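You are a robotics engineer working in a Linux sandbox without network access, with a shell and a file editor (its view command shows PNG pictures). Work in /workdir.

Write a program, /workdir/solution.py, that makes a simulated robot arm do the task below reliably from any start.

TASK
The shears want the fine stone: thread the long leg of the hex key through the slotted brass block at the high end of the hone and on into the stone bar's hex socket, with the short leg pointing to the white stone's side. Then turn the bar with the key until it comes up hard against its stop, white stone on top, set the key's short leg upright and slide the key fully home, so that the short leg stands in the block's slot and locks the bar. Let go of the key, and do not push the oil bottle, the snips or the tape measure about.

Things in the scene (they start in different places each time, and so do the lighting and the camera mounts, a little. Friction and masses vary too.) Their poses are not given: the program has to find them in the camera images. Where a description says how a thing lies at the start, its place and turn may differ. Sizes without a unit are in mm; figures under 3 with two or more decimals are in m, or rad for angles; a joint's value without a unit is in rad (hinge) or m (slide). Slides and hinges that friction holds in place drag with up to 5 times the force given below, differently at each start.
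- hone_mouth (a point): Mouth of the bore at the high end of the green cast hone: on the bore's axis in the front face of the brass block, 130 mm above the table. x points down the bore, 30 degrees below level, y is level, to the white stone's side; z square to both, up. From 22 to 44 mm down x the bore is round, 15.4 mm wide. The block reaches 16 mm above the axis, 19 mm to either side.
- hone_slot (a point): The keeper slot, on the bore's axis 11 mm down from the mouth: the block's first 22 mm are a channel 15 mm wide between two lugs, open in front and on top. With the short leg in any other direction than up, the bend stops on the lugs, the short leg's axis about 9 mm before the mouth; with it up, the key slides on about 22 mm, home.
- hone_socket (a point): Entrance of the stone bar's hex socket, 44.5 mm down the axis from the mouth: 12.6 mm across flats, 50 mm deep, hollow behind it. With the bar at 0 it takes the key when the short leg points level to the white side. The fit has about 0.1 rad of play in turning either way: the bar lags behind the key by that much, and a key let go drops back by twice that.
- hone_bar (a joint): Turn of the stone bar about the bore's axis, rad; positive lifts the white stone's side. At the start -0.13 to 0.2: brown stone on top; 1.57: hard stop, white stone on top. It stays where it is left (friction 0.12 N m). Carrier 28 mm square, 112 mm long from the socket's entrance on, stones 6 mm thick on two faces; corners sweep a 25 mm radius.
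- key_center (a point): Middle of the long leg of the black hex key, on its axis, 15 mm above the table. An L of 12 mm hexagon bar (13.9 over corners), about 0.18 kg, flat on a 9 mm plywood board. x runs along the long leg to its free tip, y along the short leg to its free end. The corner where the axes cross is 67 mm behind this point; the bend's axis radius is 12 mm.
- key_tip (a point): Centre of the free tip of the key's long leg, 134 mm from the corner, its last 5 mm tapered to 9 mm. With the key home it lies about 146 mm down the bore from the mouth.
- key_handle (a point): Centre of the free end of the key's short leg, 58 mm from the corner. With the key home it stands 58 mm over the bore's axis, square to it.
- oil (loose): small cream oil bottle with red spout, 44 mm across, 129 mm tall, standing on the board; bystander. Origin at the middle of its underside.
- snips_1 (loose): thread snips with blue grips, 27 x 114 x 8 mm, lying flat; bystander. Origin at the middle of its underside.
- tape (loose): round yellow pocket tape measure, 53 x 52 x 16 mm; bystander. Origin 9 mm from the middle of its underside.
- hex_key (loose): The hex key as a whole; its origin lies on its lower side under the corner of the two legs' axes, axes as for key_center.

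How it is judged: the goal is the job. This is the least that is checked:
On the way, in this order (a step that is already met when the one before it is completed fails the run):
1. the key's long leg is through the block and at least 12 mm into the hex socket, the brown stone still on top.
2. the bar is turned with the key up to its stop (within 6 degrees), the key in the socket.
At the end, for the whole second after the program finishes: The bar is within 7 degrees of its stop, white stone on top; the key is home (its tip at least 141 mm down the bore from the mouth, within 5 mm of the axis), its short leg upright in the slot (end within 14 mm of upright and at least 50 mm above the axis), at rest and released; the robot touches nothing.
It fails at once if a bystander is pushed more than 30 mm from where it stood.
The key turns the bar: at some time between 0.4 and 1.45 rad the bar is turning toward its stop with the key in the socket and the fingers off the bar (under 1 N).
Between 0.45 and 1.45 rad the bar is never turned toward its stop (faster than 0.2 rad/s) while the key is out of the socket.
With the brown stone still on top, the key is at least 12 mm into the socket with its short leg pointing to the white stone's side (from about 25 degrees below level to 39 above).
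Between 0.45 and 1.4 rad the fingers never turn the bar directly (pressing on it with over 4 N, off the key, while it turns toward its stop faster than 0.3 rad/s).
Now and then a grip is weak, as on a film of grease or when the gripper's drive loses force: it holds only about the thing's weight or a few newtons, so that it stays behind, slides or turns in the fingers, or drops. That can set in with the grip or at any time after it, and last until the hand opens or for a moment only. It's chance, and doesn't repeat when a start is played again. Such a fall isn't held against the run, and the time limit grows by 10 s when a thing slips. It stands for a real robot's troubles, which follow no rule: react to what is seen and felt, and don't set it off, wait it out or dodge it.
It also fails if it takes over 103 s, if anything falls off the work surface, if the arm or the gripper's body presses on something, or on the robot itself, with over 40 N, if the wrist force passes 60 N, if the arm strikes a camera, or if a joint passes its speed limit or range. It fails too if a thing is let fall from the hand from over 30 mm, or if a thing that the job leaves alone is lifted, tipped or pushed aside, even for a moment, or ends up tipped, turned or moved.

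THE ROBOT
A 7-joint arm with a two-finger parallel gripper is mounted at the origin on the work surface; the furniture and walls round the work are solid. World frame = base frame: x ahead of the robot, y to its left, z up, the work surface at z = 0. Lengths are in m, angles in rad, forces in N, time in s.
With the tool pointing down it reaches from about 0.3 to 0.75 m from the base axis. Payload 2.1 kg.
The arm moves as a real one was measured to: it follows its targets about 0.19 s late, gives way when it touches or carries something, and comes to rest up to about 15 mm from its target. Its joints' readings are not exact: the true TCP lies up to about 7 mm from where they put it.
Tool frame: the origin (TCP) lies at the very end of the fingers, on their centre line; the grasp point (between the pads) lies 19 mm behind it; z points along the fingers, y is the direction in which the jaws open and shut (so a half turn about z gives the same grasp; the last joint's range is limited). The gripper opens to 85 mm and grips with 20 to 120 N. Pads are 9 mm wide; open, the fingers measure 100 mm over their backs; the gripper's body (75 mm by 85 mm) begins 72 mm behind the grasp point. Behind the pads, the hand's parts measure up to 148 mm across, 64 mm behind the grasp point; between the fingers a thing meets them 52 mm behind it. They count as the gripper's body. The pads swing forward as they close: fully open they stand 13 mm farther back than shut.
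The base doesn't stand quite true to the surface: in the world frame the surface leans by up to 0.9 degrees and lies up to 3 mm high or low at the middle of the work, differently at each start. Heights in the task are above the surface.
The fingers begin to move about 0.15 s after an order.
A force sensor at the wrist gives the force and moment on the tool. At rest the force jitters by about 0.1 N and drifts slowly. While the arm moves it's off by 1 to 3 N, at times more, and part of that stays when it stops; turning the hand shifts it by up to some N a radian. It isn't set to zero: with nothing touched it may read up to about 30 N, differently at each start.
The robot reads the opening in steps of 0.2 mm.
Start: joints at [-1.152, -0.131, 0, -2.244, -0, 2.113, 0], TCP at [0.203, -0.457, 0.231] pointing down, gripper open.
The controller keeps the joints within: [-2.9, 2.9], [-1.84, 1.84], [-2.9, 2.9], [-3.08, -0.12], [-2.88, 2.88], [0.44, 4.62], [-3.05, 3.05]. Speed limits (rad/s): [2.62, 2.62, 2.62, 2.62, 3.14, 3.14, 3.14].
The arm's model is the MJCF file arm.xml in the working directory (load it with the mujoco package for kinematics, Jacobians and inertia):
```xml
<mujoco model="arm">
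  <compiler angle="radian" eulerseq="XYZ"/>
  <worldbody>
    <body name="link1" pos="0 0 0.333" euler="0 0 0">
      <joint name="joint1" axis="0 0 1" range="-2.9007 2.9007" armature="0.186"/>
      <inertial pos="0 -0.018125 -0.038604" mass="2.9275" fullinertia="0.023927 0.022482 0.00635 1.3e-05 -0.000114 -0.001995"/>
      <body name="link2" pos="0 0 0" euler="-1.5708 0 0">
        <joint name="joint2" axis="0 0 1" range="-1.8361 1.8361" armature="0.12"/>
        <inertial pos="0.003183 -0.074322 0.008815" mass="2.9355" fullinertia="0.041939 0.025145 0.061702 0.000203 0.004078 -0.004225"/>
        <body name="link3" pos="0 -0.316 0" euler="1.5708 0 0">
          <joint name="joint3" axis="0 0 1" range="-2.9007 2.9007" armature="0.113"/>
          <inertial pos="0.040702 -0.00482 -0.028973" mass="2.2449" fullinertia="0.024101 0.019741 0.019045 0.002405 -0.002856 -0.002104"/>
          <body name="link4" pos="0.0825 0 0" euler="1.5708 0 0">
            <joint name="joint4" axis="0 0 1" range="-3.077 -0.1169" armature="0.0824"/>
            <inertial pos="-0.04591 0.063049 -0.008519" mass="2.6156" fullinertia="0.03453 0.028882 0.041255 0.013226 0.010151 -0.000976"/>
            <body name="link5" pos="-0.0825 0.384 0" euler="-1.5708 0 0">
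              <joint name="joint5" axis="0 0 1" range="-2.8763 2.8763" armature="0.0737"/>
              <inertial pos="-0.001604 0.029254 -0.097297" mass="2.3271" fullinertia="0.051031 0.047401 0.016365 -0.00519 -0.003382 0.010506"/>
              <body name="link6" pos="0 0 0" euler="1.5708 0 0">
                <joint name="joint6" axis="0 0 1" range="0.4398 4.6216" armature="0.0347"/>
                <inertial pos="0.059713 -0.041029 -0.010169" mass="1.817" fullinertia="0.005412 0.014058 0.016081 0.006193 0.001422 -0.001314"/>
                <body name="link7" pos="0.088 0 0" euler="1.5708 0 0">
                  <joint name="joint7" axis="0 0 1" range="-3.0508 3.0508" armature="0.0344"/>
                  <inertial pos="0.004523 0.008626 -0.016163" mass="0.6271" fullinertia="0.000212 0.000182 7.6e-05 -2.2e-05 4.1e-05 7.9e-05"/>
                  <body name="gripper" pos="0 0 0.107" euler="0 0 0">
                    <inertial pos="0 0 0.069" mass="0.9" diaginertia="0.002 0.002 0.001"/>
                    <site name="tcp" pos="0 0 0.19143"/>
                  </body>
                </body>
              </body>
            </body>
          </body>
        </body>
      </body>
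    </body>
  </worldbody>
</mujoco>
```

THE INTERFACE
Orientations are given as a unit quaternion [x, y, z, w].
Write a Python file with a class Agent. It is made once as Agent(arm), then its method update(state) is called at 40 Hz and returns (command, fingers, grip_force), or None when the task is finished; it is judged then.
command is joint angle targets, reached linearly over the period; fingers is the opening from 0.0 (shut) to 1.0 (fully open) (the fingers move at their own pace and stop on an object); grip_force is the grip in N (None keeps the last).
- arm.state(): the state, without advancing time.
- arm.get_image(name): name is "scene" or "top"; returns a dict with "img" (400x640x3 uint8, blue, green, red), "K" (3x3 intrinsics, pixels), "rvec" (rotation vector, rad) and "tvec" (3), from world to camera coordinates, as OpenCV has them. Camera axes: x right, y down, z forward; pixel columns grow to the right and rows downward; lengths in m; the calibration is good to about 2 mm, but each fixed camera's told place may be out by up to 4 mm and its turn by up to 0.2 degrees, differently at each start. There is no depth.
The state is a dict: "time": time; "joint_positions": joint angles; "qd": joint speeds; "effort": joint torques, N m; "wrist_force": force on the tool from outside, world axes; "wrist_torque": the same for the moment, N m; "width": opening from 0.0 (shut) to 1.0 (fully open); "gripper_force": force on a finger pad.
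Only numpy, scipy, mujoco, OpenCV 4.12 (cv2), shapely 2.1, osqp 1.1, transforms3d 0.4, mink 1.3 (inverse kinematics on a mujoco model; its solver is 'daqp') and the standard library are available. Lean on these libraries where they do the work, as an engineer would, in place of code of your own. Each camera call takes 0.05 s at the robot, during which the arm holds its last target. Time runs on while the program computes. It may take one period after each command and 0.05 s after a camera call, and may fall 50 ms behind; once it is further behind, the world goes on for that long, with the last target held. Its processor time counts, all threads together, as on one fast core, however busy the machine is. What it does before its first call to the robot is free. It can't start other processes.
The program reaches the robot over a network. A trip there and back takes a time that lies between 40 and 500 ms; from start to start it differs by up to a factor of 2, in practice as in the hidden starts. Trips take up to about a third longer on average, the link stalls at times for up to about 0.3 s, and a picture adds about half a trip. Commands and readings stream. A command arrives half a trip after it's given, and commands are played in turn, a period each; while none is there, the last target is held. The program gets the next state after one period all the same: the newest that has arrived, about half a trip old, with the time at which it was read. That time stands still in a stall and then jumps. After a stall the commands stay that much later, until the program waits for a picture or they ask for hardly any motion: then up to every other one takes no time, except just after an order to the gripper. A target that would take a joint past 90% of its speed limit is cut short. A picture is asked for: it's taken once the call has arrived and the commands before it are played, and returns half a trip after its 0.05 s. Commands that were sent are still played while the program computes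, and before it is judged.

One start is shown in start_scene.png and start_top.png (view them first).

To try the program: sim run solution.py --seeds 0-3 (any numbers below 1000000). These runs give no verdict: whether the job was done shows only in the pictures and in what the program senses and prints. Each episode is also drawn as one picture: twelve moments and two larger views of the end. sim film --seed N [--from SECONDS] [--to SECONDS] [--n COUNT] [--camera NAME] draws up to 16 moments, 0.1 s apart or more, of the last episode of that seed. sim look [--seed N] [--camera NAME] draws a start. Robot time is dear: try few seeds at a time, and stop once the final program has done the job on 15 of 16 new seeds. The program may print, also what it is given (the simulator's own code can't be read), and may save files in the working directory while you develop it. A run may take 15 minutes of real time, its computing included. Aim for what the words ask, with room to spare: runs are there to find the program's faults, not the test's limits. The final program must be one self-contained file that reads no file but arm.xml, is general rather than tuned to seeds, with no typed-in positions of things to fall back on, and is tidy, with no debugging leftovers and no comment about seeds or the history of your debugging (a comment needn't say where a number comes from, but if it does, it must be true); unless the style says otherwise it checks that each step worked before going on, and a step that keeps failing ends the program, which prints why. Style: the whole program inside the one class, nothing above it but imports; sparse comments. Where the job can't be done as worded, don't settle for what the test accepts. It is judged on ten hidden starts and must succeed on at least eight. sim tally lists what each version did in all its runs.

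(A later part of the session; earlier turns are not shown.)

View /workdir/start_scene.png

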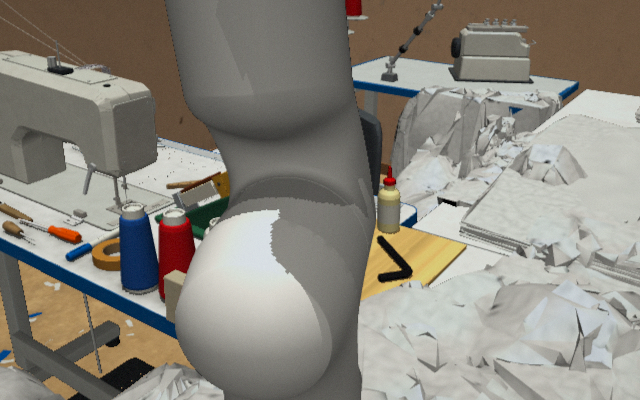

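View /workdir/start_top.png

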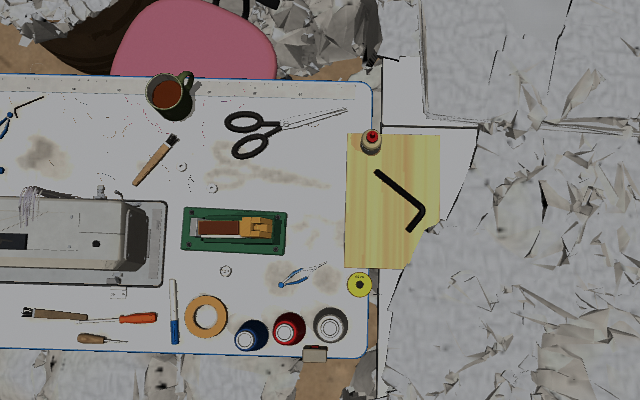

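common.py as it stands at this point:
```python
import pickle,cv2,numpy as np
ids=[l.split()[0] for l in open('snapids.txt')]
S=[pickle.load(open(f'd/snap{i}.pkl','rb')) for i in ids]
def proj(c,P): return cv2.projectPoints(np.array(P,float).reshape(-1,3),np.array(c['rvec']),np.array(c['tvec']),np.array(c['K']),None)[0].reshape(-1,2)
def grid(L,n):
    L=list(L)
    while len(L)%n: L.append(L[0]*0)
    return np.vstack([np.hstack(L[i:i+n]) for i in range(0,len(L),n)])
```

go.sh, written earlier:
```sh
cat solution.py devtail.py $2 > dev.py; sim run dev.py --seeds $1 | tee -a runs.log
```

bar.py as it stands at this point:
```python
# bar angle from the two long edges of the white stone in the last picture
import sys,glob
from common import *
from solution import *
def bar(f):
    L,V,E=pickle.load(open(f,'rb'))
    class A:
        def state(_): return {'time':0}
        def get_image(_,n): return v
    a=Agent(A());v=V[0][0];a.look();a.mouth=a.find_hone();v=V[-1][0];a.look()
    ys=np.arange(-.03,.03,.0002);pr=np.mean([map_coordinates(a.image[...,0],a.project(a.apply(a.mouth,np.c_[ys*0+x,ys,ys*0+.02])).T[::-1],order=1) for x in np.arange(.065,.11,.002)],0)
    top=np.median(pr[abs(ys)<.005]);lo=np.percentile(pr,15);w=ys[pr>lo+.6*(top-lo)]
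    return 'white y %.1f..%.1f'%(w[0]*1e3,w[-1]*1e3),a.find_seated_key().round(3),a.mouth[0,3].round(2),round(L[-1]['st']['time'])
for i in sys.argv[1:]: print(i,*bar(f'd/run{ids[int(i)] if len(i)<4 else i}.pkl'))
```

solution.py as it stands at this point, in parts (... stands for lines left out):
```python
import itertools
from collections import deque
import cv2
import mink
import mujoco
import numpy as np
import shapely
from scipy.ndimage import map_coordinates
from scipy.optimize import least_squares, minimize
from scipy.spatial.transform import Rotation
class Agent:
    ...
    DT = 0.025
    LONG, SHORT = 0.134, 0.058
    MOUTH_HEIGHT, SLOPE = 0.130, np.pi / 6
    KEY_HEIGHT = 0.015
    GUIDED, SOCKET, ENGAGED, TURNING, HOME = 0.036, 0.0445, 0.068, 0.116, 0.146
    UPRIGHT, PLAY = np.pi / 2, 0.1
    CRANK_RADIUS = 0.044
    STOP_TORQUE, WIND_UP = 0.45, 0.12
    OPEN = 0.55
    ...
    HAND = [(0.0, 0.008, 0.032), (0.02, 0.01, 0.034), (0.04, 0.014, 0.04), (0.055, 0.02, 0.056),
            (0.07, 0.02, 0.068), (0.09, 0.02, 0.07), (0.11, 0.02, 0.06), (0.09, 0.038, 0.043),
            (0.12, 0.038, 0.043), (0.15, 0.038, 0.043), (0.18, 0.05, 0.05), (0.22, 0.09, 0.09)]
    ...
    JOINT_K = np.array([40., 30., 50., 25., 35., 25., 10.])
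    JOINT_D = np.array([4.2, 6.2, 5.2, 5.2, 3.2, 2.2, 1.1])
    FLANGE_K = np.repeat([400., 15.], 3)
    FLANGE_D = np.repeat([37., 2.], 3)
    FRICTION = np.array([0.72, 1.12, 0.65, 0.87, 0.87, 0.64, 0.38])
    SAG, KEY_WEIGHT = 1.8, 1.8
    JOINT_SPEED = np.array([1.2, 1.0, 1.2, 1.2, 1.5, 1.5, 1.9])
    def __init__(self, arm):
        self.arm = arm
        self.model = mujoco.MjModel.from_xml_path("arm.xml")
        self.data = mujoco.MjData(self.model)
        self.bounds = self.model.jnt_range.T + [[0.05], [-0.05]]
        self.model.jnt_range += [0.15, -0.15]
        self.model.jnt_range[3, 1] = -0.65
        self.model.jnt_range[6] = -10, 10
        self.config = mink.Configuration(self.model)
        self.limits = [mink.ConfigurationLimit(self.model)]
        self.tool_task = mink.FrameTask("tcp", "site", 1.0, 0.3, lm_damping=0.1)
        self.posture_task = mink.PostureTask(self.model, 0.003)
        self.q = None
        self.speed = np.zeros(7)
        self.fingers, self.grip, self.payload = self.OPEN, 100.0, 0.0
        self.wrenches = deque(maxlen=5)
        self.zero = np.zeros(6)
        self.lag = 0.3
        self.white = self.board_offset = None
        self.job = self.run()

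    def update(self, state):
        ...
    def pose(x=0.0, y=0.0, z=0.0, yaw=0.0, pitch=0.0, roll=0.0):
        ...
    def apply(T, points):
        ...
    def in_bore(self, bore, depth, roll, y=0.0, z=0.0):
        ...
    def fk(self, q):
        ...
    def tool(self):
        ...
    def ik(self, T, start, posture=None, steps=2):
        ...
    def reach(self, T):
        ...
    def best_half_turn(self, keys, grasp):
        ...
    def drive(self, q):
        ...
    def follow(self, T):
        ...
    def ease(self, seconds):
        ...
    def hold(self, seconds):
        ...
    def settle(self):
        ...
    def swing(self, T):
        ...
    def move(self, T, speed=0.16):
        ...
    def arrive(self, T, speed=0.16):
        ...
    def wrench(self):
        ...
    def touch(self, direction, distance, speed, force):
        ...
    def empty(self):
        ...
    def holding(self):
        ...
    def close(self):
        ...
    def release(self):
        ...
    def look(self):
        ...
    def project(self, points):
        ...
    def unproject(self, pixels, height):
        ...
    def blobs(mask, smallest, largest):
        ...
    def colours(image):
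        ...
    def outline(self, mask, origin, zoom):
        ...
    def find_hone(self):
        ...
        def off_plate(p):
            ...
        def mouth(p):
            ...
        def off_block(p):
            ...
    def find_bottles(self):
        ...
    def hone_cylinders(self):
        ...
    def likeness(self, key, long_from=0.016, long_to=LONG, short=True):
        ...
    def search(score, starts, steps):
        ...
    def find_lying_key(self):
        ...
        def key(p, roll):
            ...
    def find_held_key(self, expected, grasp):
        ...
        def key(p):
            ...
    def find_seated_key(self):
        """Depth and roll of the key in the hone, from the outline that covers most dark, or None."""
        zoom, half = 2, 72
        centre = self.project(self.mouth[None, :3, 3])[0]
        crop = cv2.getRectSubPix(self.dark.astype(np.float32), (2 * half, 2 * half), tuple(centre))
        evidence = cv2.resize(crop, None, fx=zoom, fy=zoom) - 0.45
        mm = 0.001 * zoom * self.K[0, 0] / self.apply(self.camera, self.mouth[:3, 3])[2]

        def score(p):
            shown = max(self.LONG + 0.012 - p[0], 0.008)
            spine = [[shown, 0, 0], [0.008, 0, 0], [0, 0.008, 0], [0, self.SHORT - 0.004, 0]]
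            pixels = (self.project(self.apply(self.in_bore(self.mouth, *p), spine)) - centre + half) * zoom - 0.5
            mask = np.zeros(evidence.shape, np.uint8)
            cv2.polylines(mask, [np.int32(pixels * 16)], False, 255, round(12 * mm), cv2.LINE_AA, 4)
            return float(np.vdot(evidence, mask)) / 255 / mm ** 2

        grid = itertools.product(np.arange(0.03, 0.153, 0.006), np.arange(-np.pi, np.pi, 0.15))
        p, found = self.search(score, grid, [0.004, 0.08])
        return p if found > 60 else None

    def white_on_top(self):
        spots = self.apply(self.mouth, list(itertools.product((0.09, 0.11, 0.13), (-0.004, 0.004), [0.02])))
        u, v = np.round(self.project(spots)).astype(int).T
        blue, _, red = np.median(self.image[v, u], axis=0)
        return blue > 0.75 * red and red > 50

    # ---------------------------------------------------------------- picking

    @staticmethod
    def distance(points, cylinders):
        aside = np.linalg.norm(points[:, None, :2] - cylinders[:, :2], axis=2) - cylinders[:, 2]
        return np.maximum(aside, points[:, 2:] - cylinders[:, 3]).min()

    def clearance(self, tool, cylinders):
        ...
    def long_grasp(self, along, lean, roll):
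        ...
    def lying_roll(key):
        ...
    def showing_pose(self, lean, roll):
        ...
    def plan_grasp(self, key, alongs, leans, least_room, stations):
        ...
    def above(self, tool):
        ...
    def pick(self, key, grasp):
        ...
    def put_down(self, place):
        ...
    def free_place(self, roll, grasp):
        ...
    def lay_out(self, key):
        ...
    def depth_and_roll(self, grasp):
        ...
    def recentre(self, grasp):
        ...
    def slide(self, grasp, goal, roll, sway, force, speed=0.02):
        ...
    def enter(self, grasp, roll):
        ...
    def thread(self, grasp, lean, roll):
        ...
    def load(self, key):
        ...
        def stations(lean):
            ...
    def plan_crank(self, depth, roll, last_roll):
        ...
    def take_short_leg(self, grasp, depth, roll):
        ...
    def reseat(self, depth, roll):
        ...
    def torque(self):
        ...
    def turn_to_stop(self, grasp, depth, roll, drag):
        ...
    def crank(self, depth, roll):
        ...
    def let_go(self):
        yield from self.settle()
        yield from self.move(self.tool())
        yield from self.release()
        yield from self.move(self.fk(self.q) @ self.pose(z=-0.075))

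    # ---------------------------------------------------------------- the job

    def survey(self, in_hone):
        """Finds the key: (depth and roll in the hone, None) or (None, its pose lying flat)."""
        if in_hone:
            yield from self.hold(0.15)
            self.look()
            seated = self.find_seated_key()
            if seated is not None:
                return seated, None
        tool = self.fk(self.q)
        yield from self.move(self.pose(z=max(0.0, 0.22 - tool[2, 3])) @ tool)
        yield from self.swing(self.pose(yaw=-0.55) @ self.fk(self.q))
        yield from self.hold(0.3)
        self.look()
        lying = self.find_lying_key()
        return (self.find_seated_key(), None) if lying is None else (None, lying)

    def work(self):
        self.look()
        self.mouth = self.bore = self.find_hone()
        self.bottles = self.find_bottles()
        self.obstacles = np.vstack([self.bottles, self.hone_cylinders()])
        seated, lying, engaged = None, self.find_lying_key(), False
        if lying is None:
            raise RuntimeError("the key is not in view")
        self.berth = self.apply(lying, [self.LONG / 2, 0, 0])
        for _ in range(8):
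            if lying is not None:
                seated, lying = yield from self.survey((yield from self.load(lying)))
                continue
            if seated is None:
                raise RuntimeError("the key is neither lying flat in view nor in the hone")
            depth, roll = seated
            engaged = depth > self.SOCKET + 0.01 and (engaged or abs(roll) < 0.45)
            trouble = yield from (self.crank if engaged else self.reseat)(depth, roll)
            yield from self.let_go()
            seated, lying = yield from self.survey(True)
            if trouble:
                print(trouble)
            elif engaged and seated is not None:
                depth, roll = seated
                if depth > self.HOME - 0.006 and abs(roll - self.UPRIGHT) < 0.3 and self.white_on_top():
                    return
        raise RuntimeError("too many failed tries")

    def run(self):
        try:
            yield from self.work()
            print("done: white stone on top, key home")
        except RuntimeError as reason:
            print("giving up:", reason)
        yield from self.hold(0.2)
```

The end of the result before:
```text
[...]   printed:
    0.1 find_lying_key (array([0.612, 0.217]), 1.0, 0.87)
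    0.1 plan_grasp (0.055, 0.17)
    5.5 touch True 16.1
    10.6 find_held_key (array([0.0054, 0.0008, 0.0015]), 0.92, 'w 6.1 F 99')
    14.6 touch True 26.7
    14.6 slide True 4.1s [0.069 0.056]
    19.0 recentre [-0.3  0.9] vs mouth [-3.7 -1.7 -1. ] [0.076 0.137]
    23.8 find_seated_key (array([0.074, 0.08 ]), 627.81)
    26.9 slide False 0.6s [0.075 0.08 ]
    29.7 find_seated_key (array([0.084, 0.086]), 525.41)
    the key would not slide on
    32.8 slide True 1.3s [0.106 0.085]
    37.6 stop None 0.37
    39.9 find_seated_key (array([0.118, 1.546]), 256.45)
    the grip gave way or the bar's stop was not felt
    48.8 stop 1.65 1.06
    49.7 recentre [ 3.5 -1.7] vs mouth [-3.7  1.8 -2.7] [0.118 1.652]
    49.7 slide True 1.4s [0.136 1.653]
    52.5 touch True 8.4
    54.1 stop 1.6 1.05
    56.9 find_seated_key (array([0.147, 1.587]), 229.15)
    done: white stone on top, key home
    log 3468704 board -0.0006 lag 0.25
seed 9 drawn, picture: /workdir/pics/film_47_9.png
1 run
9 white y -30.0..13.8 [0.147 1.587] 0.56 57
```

```bash
cd /workdir; cat > v4.py <<'E'
import glob
from common import *
from solution import *
np.set_printoptions(precision=3,suppress=True)
for k,i in enumerate(ids):
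    if not glob.glob(f'd/run{i}.pkl'): continue
    L,V,E=pickle.load(open(f'd/run{i}.pkl','rb'))
    class A:
        def state(_): return {'time':0}
        def get_image(_,n): return v
    a=Agent(A());v=V[0][0];a.look();a.mouth=a.find_hone();o=''
    for v,s in V[2:]:
        a.look();p=a.find_seated_key();l=a.find_lying_key()
        o+=' | %s %s L %s'%(p,p is not None and round(a.likeness(a.in_bore(a.mouth,*p),long_to=.146-p[0]),2),l is not None and (round(float(a.likeness(l)),2),l[:2,3]))
    print(k,o)
E
python v4.py
```

```text
1  | [0.078 0.009] 0.73 L (0.43, array([0.505, 0.418])) | [ 0.087 -0.014] 0.73 L (0.41, array([0.503, 0.425])) | [0.146 1.574] 0.58 L False | [0.147 1.64 ] 0.61 L False
2  | [0.075 0.011] 0.51 L False | [0.147 1.651] 0.6 L False
3  | [0.071 0.057] 0.74 L (0.43, array([0.417, 0.32 ])) | [0.126 0.027] 0.53 L False | [0.146 1.608] 0.69 L False
4  | [0.078 0.094] 0.66 L False | [0.147 1.615] 0.6 L (0.46, array([ 0.385, -0.013]))
5  | [ 0.076 -0.025] 0.64 L False | [0.147 1.654] 0.54 L False
6  | None False L (0.58, array([0.514, 0.33 ]))
7  | [ 0.099 -1.376] 0.19 L (0.54, array([0.438, 0.317])) | None False L (0.89, array([0.467, 0.182])) | [ 0.009 -1.522] 0.18 L False | [ 0.046 -2.665] 0.5 L (0.46, array([0.473, 0.334])) | [0.085 0.067] 0.62 L False | [0.145 1.557] 0.65 L (0.42, array([0.38 , 0.031]))
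8  | [ 0.076 -0.172] 0.62 L False | [0.147 1.619] 0.57 L False
9  | [0.074 0.08 ] 0.64 L False | [0.084 0.086] 0.62 L False | [0.118 1.546] 0.38 L False | [0.147 1.587] 0.59 L False
10  | [ 0.073 -0.041] 0.65 L False | [0.147 1.532] 0.57 L False | [0.147 1.565] 0.58 L (0.42, array([0.512, 0.034]))
11  | [ 0.073 -0.116] 0.73 L (0.44, array([0.477, 0.409])) | [0.147 1.57 ] 0.59 L False
14  | [ 0.073 -0.063] 0.75 L (0.47, array([0.565, 0.347])) | [0.148 1.629] 0.54 L False
16  | [ 0.07  -0.172] 0.65 L (0.44, array([0.52 , 0.388])) | [0.146 1.539] 0.54 L False
17  | [ 0.074 -0.223] 0.6 L (0.41, array([0.534, 0.327])) | [0.146 1.562] 0.52 L False
20  | [ 0.072 -0.085] 0.82 L (0.49, array([0.462, 0.416])) | [0.148 1.604] 0.69 L False
```

```bash
cd /workdir; python - <<'E'
s=open('solution.py').read()
s=s.replace('''        p, found = self.search(score, grid, [0.004, 0.08])
        return p if found > 60 else None
''','''        p, _ = self.search(score, grid, [0.004, 0.08])
        return p if self.likeness(self.in_bore(self.mouth, *p), long_to=self.LONG + 0.012 - p[0]) > 0.28 else None
''')
a=s.index('    def white_on_top');b=s.index('    # ---------------------------------------------------------------- picking')
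s=s[:a]+'''    def white_on_top(self):
        """Whether the top stone is white and its edge has come round as far as the stop brings it."""
        spots = [(x, y, 0.02) for y in (0, 0.0152, 0.02) for x in np.linspace(0.07, 0.11, 15)]
        pixels = self.project(self.apply(self.mouth, spots)).T[::-1]
        blue, red = (map_coordinates(self.image[..., c], pixels, order=1).reshape(3, -1) for c in (0, 2))
        middle, edge, beyond = blue.mean(axis=1)
        return middle > 0.75 * red[0].mean() and edge < 0.6 * middle + 0.4 * beyond

'''+s[b:]
a=s.index('    def survey');b=s.index('    def run(')
s=s[:a]+'''    def survey(self, in_hone):
        """Finds the key: (depth and roll in the hone, None) or (None, its pose lying flat)."""
        if in_hone:
            yield from self.hold(0.15)
            self.look()
            seated = self.find_seated_key()
            if seated is not None:
                return seated, None
        tool = self.fk(self.q)
        aside = np.arctan2(self.mouth[1, 3], self.mouth[0, 3]) - 1.0 - np.arctan2(tool[1, 3], tool[0, 3])
        yield from self.move(self.pose(z=max(0.0, 0.22 - tool[2, 3])) @ tool)
        yield from self.swing(self.pose(yaw=aside) @ self.fk(self.q))
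        yield from self.hold(0.3)
        self.look()
        seated = self.find_seated_key()
        return seated, (self.find_lying_key() if seated is None else None)

    def locked(self, depth, roll):
        return depth > self.HOME - 0.005 and abs(roll - self.UPRIGHT) < 0.25 and self.white_on_top()

    def work(self):
        self.look()
        self.mouth = self.bore = self.find_hone()
        self.bottles = self.find_bottles()
        self.obstacles = np.vstack([self.bottles, self.hone_cylinders()])
        seated, lying = None, self.find_lying_key()
        if lying is None:
            raise RuntimeError("the key is not in view")
        self.berth = self.apply(lying, [self.LONG / 2, 0, 0])
        engaged = doubted = False
        for _ in range(8):
            if lying is not None:
                seated, lying = yield from self.survey((yield from self.load(lying)))
                continue
            if seated is None:
                raise RuntimeError("the key is neither lying in view nor in the hone")
            depth, roll = seated
            engaged = depth > self.SOCKET + 0.01 and (engaged or abs(roll) < 0.45)
            trouble = yield from (self.crank if engaged else self.reseat)(depth, roll)
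            yield from self.let_go()
            seated, lying = yield from self.survey(True)
            if trouble:
                print(trouble)
            elif engaged:
                if seated is not None and self.locked(*seated):
                    return
                if doubted:
                    raise RuntimeError("twice the key felt home but the picture did not agree")
                doubted = True
        raise RuntimeError("too many failed tries")

'''+s[b:]
s=s.replace("        self.white = self.board_offset = None\n","        self.white = self.board_offset = None\n")
open('solution.py','w').write(s)
E
sed -i "s/^    return 'white y/    print(a.white_on_top(),end=' ');return 'white y/" bar.py; python bar.py 1 2 3 4 5 7 8 9 10 11 14 16 17 20 | cut -c1-10 | tr '\n' ' '
cat > f3.py <<'E'

B2=Agent
class Agent(B2):
    def plan_grasp(s,key,al,le,room,st):
        if not hasattr(s,'o1'): s.o1=1; return None
        return super().plan_grasp(key,al,le,room,st)
    def find_held_key(s,*a):
        if not hasattr(s,'o2'): s.o2=1; return None
        return super().find_held_key(*a)
E
sh go.sh 5 f3.py; (cat f_drop.py; echo "WHEN,AFTER='thread/swing',0.3") > f4.py; sh go.sh 12-13 f4.py
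```

```text
True 1 whi True 2 whi True 3 whi True 4 whi True 5 whi True 7 whi True 8 whi True 9 whi True 10 wh True 11 wh True 14 wh True 16 wh True 17 wh True 20 wh seed 5: ran (77.48 s, 1.29 s of it while the program computed)
  peaks (forces smoothed over 0.04 s; joint_speed as a share of its limit): {'wrist_N': 18.04, 'joint_speed': 0.6}
  printed:
    0.4 find_lying_key (array([0.602, 0.147]), 1.0, 0.89)
    0.4 plan_grasp None
    0.4 plan_grasp (0.026, 0.35)
    5.8 touch True 17.6
    12.5 touch True 30.8
    16.7 find_seated_key None
    16.7 find_lying_key (array([0.617, 0.129]), 1.0, 0.88)
    16.7 plan_grasp (0.044, 0.35)
    23.1 touch True 17.6
    27.4 find_held_key None
    the key slipped or did not go in
    31.2 touch True 26.9
    35.4 find_seated_key None
    35.4 find_lying_key (array([0.61, 0.13]), 1.0, 0.88)
    35.4 plan_grasp (0.044, 0.35)
    39.8 touch True 17.6
    44.0 find_held_key (array([-0.0007,  0.007 ,  0.0018]), 0.87, 'w 6.1 F 99')
    47.9 touch True 27.4
    47.9 slide True 3.4s [0.069 0.029]
    51.8 recentre [-0.   2.2] vs mouth [ 2.1 -7.6  2. ] [0.074 0.029]
    56.0 find_seated_key (array([ 0.074, -0.015]), 615.52)
    59.5 slide True 1.7s [ 0.107 -0.016]
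    66.6 stop 1.631 0.65
    67.7 recentre [ 3.9 -7.7] vs mouth [ 2.1 -3.7 -5.7] [0.116 1.635]
    67.7 slide True 1.8s [0.136 1.634]
    70.6 touch True -0.3
    72.4 stop 1.576 0.64
    75.8 find_seated_key (array([0.146, 1.528]), 227.22)
    done: white stone on top, key home
    log 3423853 board -0.0021 lag 0.45
seed 5 drawn, picture: /workdir/pics/film_48_5.png
1 run
seed 12: ran (53.6 s, 0.85 s of it while the program computed)
  peaks (forces smoothed over 0.04 s; joint_speed as a share of its limit): {'wrist_N': 16.42, 'joint_speed': 0.61}
  printed:
    0.1 find_lying_key (array([0.548, 0.146]), 1.0, 0.9)
    0.1 plan_grasp (0.044, 0.35)
    5.2 touch True 12.0
    the key slipped or did not go in
    11.4 find_seated_key None
    11.4 find_lying_key (array([0.536, 0.205]), 1.0, 0.88)
    11.4 plan_grasp (0.046, 0.79)
    17.3 touch True 14.0
    21.4 find_held_key (array([0.0016, 0.0053, 0.013 ]), 0.92, 'w 6.3 F 99')
    24.8 touch True 28.2
    24.8 slide True 3.8s [0.068 0.074]
    28.9 recentre [0.2 0.2] vs mouth [-1.5 -5.9  1.9] [0.076 0.115]
    33.7 find_seated_key (array([0.075, 0.05 ]), 648.4)
    36.8 slide True 1.6s [0.108 0.05 ]
    43.5 stop 1.572 1.26
    44.4 recentre [ 3.2 -8.2] vs mouth [-1.5 -2.7 -6.4] [0.116 1.576]
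    44.4 slide True 1.5s [0.136 1.575]
    47.3 touch True 5.8
    49.0 stop 1.536 1.26
    52.0 find_seated_key (array([0.147, 1.537]), 218.81)
    done: white stone on top, key home
    log 3159800 board 0.0035 lag 0.27
seed 13: ran (57.15 s, 0.82 s of it while the program computed)
  peaks (forces smoothed over 0.04 s; joint_speed as a share of its limit): {'wrist_N': 14.63, 'joint_speed': 0.61}
  printed:
    0.2 find_lying_key (array([0.53 , 0.285]), 1.0, 0.85)
    0.2 plan_grasp (0.044, 0.35)
    5.9 touch True 15.0
    the key slipped or did not go in
    13.2 find_seated_key None
    13.2 find_lying_key (array([0.547, 0.26 ]), 1.0, 0.82)
    13.2 plan_grasp (0.044, 0.35)
    17.8 touch True 15.6
    22.5 find_held_key (array([ 0.0017,  0.0025, -0.0089]), 0.73, 'w 6.1 F 99')
    26.5 touch True 27.8
    26.5 slide True 5.5s [0.068 0.042]
    32.4 recentre [-0.3  1.4] vs mouth [-0.8 -4.1  1.3] [ 0.074 -0.038]
    37.2 find_seated_key (array([ 0.072, -0.028]), 630.32)
    40.4 slide True 1.8s [ 0.106 -0.029]
    46.9 stop 1.493 0.97
    47.9 recentre [ 1.3 -7. ] vs mouth [-0.8 -2.8 -5.7] [0.117 1.495]
    47.9 slide True 1.6s [0.136 1.495]
    50.7 touch True 2.8
    52.4 stop 1.466 0.98
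    55.5 find_seated_key (array([0.146, 1.536]), 203.66)
    done: white stone on top, key home
    log 3524894 board 0.0005 lag 0.33
seed 12 drawn, picture: /workdir/pics/film_50_12.png
seed 13 drawn, picture: /workdir/pics/film_50_13.png
2 run
```

```bash
cd /workdir; cat solution.py | sed -n '1,215p'; awk 'length>120' solution.py; wc -l solution.py
```

```bash
cd /workdir; sim run solution.py --seeds 100-107 | tee final.log | cut -c1-170
```

```text
import itertools
from collections import deque

import cv2
import mink
import mujoco
import numpy as np
import shapely
from scipy.ndimage import map_coordinates
from scipy.optimize import least_squares, minimize
from scipy.spatial.transform import Rotation


class Agent:
    """Threads the key by its long leg, then regrips the short leg to turn it and slide it home.

    Poses are 4x4 matrices. The key's frame has its origin where the legs' axes cross.
    'Depth' is how far the tip is down the bore, 'roll' the key's turn about the bore.
    """

    DT = 0.025
    LONG, SHORT = 0.134, 0.058
    MOUTH_HEIGHT, SLOPE = 0.130, np.pi / 6
    KEY_HEIGHT = 0.015
    GUIDED, SOCKET, ENGAGED, TURNING, HOME = 0.036, 0.0445, 0.068, 0.116, 0.146
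    UPRIGHT, PLAY = np.pi / 2, 0.1
    CRANK_RADIUS = 0.044
    STOP_TORQUE, WIND_UP = 0.45, 0.12
    OPEN = 0.55
    # Sections of the half-open hand: distance behind the TCP, half thickness, half width.
    HAND = [(0.0, 0.008, 0.032), (0.02, 0.01, 0.034), (0.04, 0.014, 0.04), (0.055, 0.02, 0.056),
            (0.07, 0.02, 0.068), (0.09, 0.02, 0.07), (0.11, 0.02, 0.06), (0.09, 0.038, 0.043),
            (0.12, 0.038, 0.043), (0.15, 0.038, 0.043), (0.18, 0.05, 0.05), (0.22, 0.09, 0.09)]

    # The arm's servo, fitted to logged motion: springs at the joints and the flange, dry friction.
    JOINT_K = np.array([40., 30., 50., 25., 35., 25., 10.])
    JOINT_D = np.array([4.2, 6.2, 5.2, 5.2, 3.2, 2.2, 1.1])
    FLANGE_K = np.repeat([400., 15.], 3)
    FLANGE_D = np.repeat([37., 2.], 3)
    FRICTION = np.array([0.72, 1.12, 0.65, 0.87, 0.87, 0.64, 0.38])
    SAG, KEY_WEIGHT = 1.8, 1.8
    JOINT_SPEED = np.array([1.2, 1.0, 1.2, 1.2, 1.5, 1.5, 1.9])

    def __init__(self, arm):
        self.arm = arm
        self.model = mujoco.MjModel.from_xml_path("arm.xml")
        self.data = mujoco.MjData(self.model)
        self.bounds = self.model.jnt_range.T + [[0.05], [-0.05]]
        self.model.jnt_range += [0.15, -0.15]
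        self.model.jnt_range[3, 1] = -0.65
        self.model.jnt_range[6] = -10, 10
        self.config = mink.Configuration(self.model)
        self.limits = [mink.ConfigurationLimit(self.model)]
        self.tool_task = mink.FrameTask("tcp", "site", 1.0, 0.3, lm_damping=0.1)
        self.posture_task = mink.PostureTask(self.model, 0.003)
        self.q = None
        self.speed = np.zeros(7)
        self.fingers, self.grip, self.payload = self.OPEN, 100.0, 0.0
        self.wrenches = deque(maxlen=5)
        self.zero = np.zeros(6)
        self.lag = 0.3
        self.white = self.board_offset = None
        self.job = self.run()

    def update(self, state):
        self.state = state
        if self.q is None:
            self.q = np.array(state["joint_positions"])
        self.wrenches.append(np.r_[state["wrist_force"], state["wrist_torque"]])
        try:
            return next(self.job), self.fingers, self.grip
        except StopIteration:
            return None

    # ---------------------------------------------------------------- geometry

    @staticmethod
    def pose(x=0.0, y=0.0, z=0.0, yaw=0.0, pitch=0.0, roll=0.0):
        T = np.eye(4)
        T[:3, :3] = Rotation.from_euler("ZYX", [yaw, pitch, roll]).as_matrix()
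        T[:3, 3] = x, y, z
        return T

    @staticmethod
    def apply(T, points):
        return np.asarray(points) @ T[:3, :3].T + T[:3, 3]

    def in_bore(self, bore, depth, roll, y=0.0, z=0.0):
        return bore @ self.pose(depth - self.LONG, y, z, roll=roll)

    def fk(self, q):
        self.data.qpos[:] = q
        mujoco.mj_kinematics(self.model, self.data)
        T = np.eye(4)
        T[:3, :3], T[:3, 3] = self.data.site_xmat[0].reshape(3, 3), self.data.site_xpos[0]
        return T

    def tool(self):
        return self.fk(self.state["joint_positions"])

    def ik(self, T, start, posture=None, steps=2):
        self.config.update(start)
        self.tool_task.set_target(mink.SE3.from_matrix(T))
        self.posture_task.set_target(start if posture is None else posture)
        for _ in range(steps):
            step = mink.solve_ik(self.config, [self.tool_task, self.posture_task], 1.0, "daqp",
                                 1e-5, limits=self.limits)
            self.config.integrate_inplace(step, 1.0)
        return self.config.q.copy()

    def reach(self, T):
        """Joints for a tool pose, elbow up, or None."""
        bearing = np.arctan2(T[1, 3], T[0, 3])
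        q = np.array([bearing, 0.3, 0.0, -1.9, 0.0, 2.2, 0.0])
        turn = self.fk(q)[:3, :3].T @ T[:3, :3]
        q[6] = np.arctan2(turn[1, 0] - turn[0, 1], turn[0, 0] + turn[1, 1])
        q = self.ik(T, q, steps=25)
        q[6] = (q[6] + np.pi) % (2 * np.pi) - np.pi
        return q if np.abs(self.fk(q) - T).max() < 0.003 else None

    def best_half_turn(self, keys, grasp):
        """The grasp or its mirror twin, whichever keeps the last joint freest at these key poses."""
        joints = [self.reach(key @ grasp) for key in keys]
        if any(q is None for q in joints):
            return None
        last = np.abs([q[6] for q in joints])
        if min(last.max(), np.pi - last.min()) > 2.85:
            return None
        return grasp if last.max() < np.pi - last.min() else grasp @ self.pose(yaw=np.pi)

    # ---------------------------------------------------------------- motion

    def drive(self, q):
        """The target that makes the soft servo follow q despite its lag, friction and sag."""
        speed = (q - self.q) / self.DT
        accel = np.clip((speed - self.speed) / self.DT, -4, 4)
        self.q, self.speed = q, speed
        self.data.qpos[:] = q
        mujoco.mj_forward(self.model, self.data)
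        J, J_tip, torque = np.zeros((6, 7)), np.zeros((3, 7)), np.zeros(7)
        mujoco.mj_jacBody(self.model, self.data, J[:3], J[3:], self.model.body("gripper").id)
        mujoco.mj_jacSite(self.model, self.data, J_tip, None, 0)
        mujoco.mj_mulM(self.model, self.data, torque, accel)
        torque += self.JOINT_D * speed + J.T @ (self.FLANGE_D * (J @ speed))
        torque += self.FRICTION * np.clip(speed / 0.003, -1, 1)
        torque += self.SAG * J[2] + self.payload * J_tip[2]
        stiffness = np.diag(self.JOINT_K) + J.T @ (self.FLANGE_K[:, None] * J)
        return np.clip(q + np.linalg.solve(stiffness, torque), *self.bounds)

    def follow(self, T):
        return self.drive(self.q + np.clip(self.ik(T, self.q) - self.q, -0.04, 0.04))

    def ease(self, seconds):
        u = np.linspace(0, 1, int(seconds / self.DT) + 2)[1:]
        return u ** 3 * (10 - 15 * u + 6 * u ** 2)

    def hold(self, seconds):
        for _ in range(int(seconds / self.DT)):
            yield self.drive(self.q)

    def settle(self):
        yield from self.hold(self.lag)
        for _ in range(30):
            if np.abs(self.state["qd"]).max() < 0.01:
                break
            yield self.drive(self.q)

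    def swing(self, T):
        start, goal = self.q, self.reach(T)
        if goal is None:
            raise RuntimeError("a pose is out of reach")
        for u in self.ease(max(0.8, 1.875 * np.max(np.abs(goal - start) / self.JOINT_SPEED))):
            yield self.drive(start + u * (goal - start))

    def move(self, T, speed=0.16):
        start = self.fk(self.q)
        turn = Rotation.from_matrix(T[:3, :3] @ start[:3, :3].T).as_rotvec()
        way = T[:3, 3] - start[:3, 3]
        for u in self.ease(0.3 + max(np.linalg.norm(way) / speed, np.linalg.norm(turn) / 0.8)):
            now = start.copy()
            now[:3, :3] = Rotation.from_rotvec(u * turn).as_matrix() @ start[:3, :3]
            now[:3, 3] += u * way
            yield self.follow(now)

    def arrive(self, T, speed=0.16):
        """Moves to T, again from wherever friction stopped the arm short, and zeroes the wrist sensor."""
        for _ in range(3):
            yield from self.move(T, speed)
            yield from self.settle()
            if np.linalg.norm(T[:2, 3] - self.tool()[:2, 3]) < 0.002:
                break
            self.q, speed = np.array(self.state["joint_positions"]), 0.02
        self.zero = np.mean(self.wrenches, axis=0)

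    def wrench(self):
        return np.median(list(self.wrenches)[-3:], axis=0) - self.zero

    def touch(self, direction, distance, speed, force):
        """Advances until something pushes back; returns whether it did."""
        start, direction = self.fk(self.q), np.asarray(direction)
        for s in np.arange(0, distance + speed * self.lag, speed * self.DT):
            if -self.wrench()[:3] @ direction > force:
                return True
            yield self.follow(self.pose(*direction * min(s, distance)) @ start)
        return False

    def empty(self):
        return self.state["width"] < 0.02

    def holding(self):
        return self.state["width"] < 0.22 and self.state["gripper_force"] > 0.8 * self.grip

    def close(self):
        """Grips, once more if the first grip is weak; returns whether it is firm."""
        for again in (False, True):
811 solution.py
```

```text
seed 100: ran (57.92 s, 0.95 s of it while the program computed)
  peaks (forces smoothed over 0.04 s; joint_speed as a share of its limit): {'wrist_N': 15.97, 'joint_speed': 0.61}
  printed:
    done: white stone on top, key home
seed 101: ran (41.01 s, 0.57 s of it while the program computed)
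  peaks (forces smoothed over 0.04 s; joint_speed as a share of its limit): {'wrist_N': 15.85, 'joint_speed': 0.52}
  printed:
    done: white stone on top, key home
seed 102: ran (60.58 s, 0.94 s of it while the program computed)
  peaks (forces smoothed over 0.04 s; joint_speed as a share of its limit): {'wrist_N': 15.67, 'joint_speed': 0.61}
  printed:
    done: white stone on top, key home
seed 103: ran (47.82 s, 0.49 s of it while the program computed)
  peaks (forces smoothed over 0.04 s; joint_speed as a share of its limit): {'wrist_N': 16.64, 'joint_speed': 0.6}
  printed:
    done: white stone on top, key home
seed 104: ran (42.29 s, 0.48 s of it while the program computed)
  peaks (forces smoothed over 0.04 s; joint_speed as a share of its limit): {'wrist_N': 17.11, 'joint_speed': 0.6}
  printed:
    done: white stone on top, key home
seed 105: ran (41.51 s, 0.49 s of it while the program computed)
  peaks (forces smoothed over 0.04 s; joint_speed as a share of its limit): {'wrist_N': 15.65, 'joint_speed': 0.54}
  printed:
    done: white stone on top, key home
seed 106: ran (56.57 s, 0.89 s of it while the program computed)
  peaks (forces smoothed over 0.04 s; joint_speed as a share of its limit): {'wrist_N': 15.53, 'joint_speed': 0.52}
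  printed:
    done: white stone on top, key home
seed 107: ran (41.58 s, 0.49 s of it while the program computed)
  peaks (forces smoothed over 0.04 s; joint_speed as a share of its limit): {'wrist_N': 17.56, 'joint_speed': 0.59}
  printed:
    done: white stone on top, key home
seed 100 drawn, picture: /workdir/pics/film_58_100.png
seed 101 drawn, picture: /workdir/pics/film_58_101.png
seed 102 drawn, picture: /workdir/pics/film_58_102.png
seed 103 drawn, picture: /workdir/pics/film_58_103.png
seed 104 drawn, picture: /workdir/pics/film_58_104.png
seed 105 drawn, picture: /workdir/pics/film_58_105.png
seed 106 drawn, picture: /workdir/pics/film_58_106.png
seed 107 drawn, picture: /workdir/pics/film_58_107.png
8 run
```

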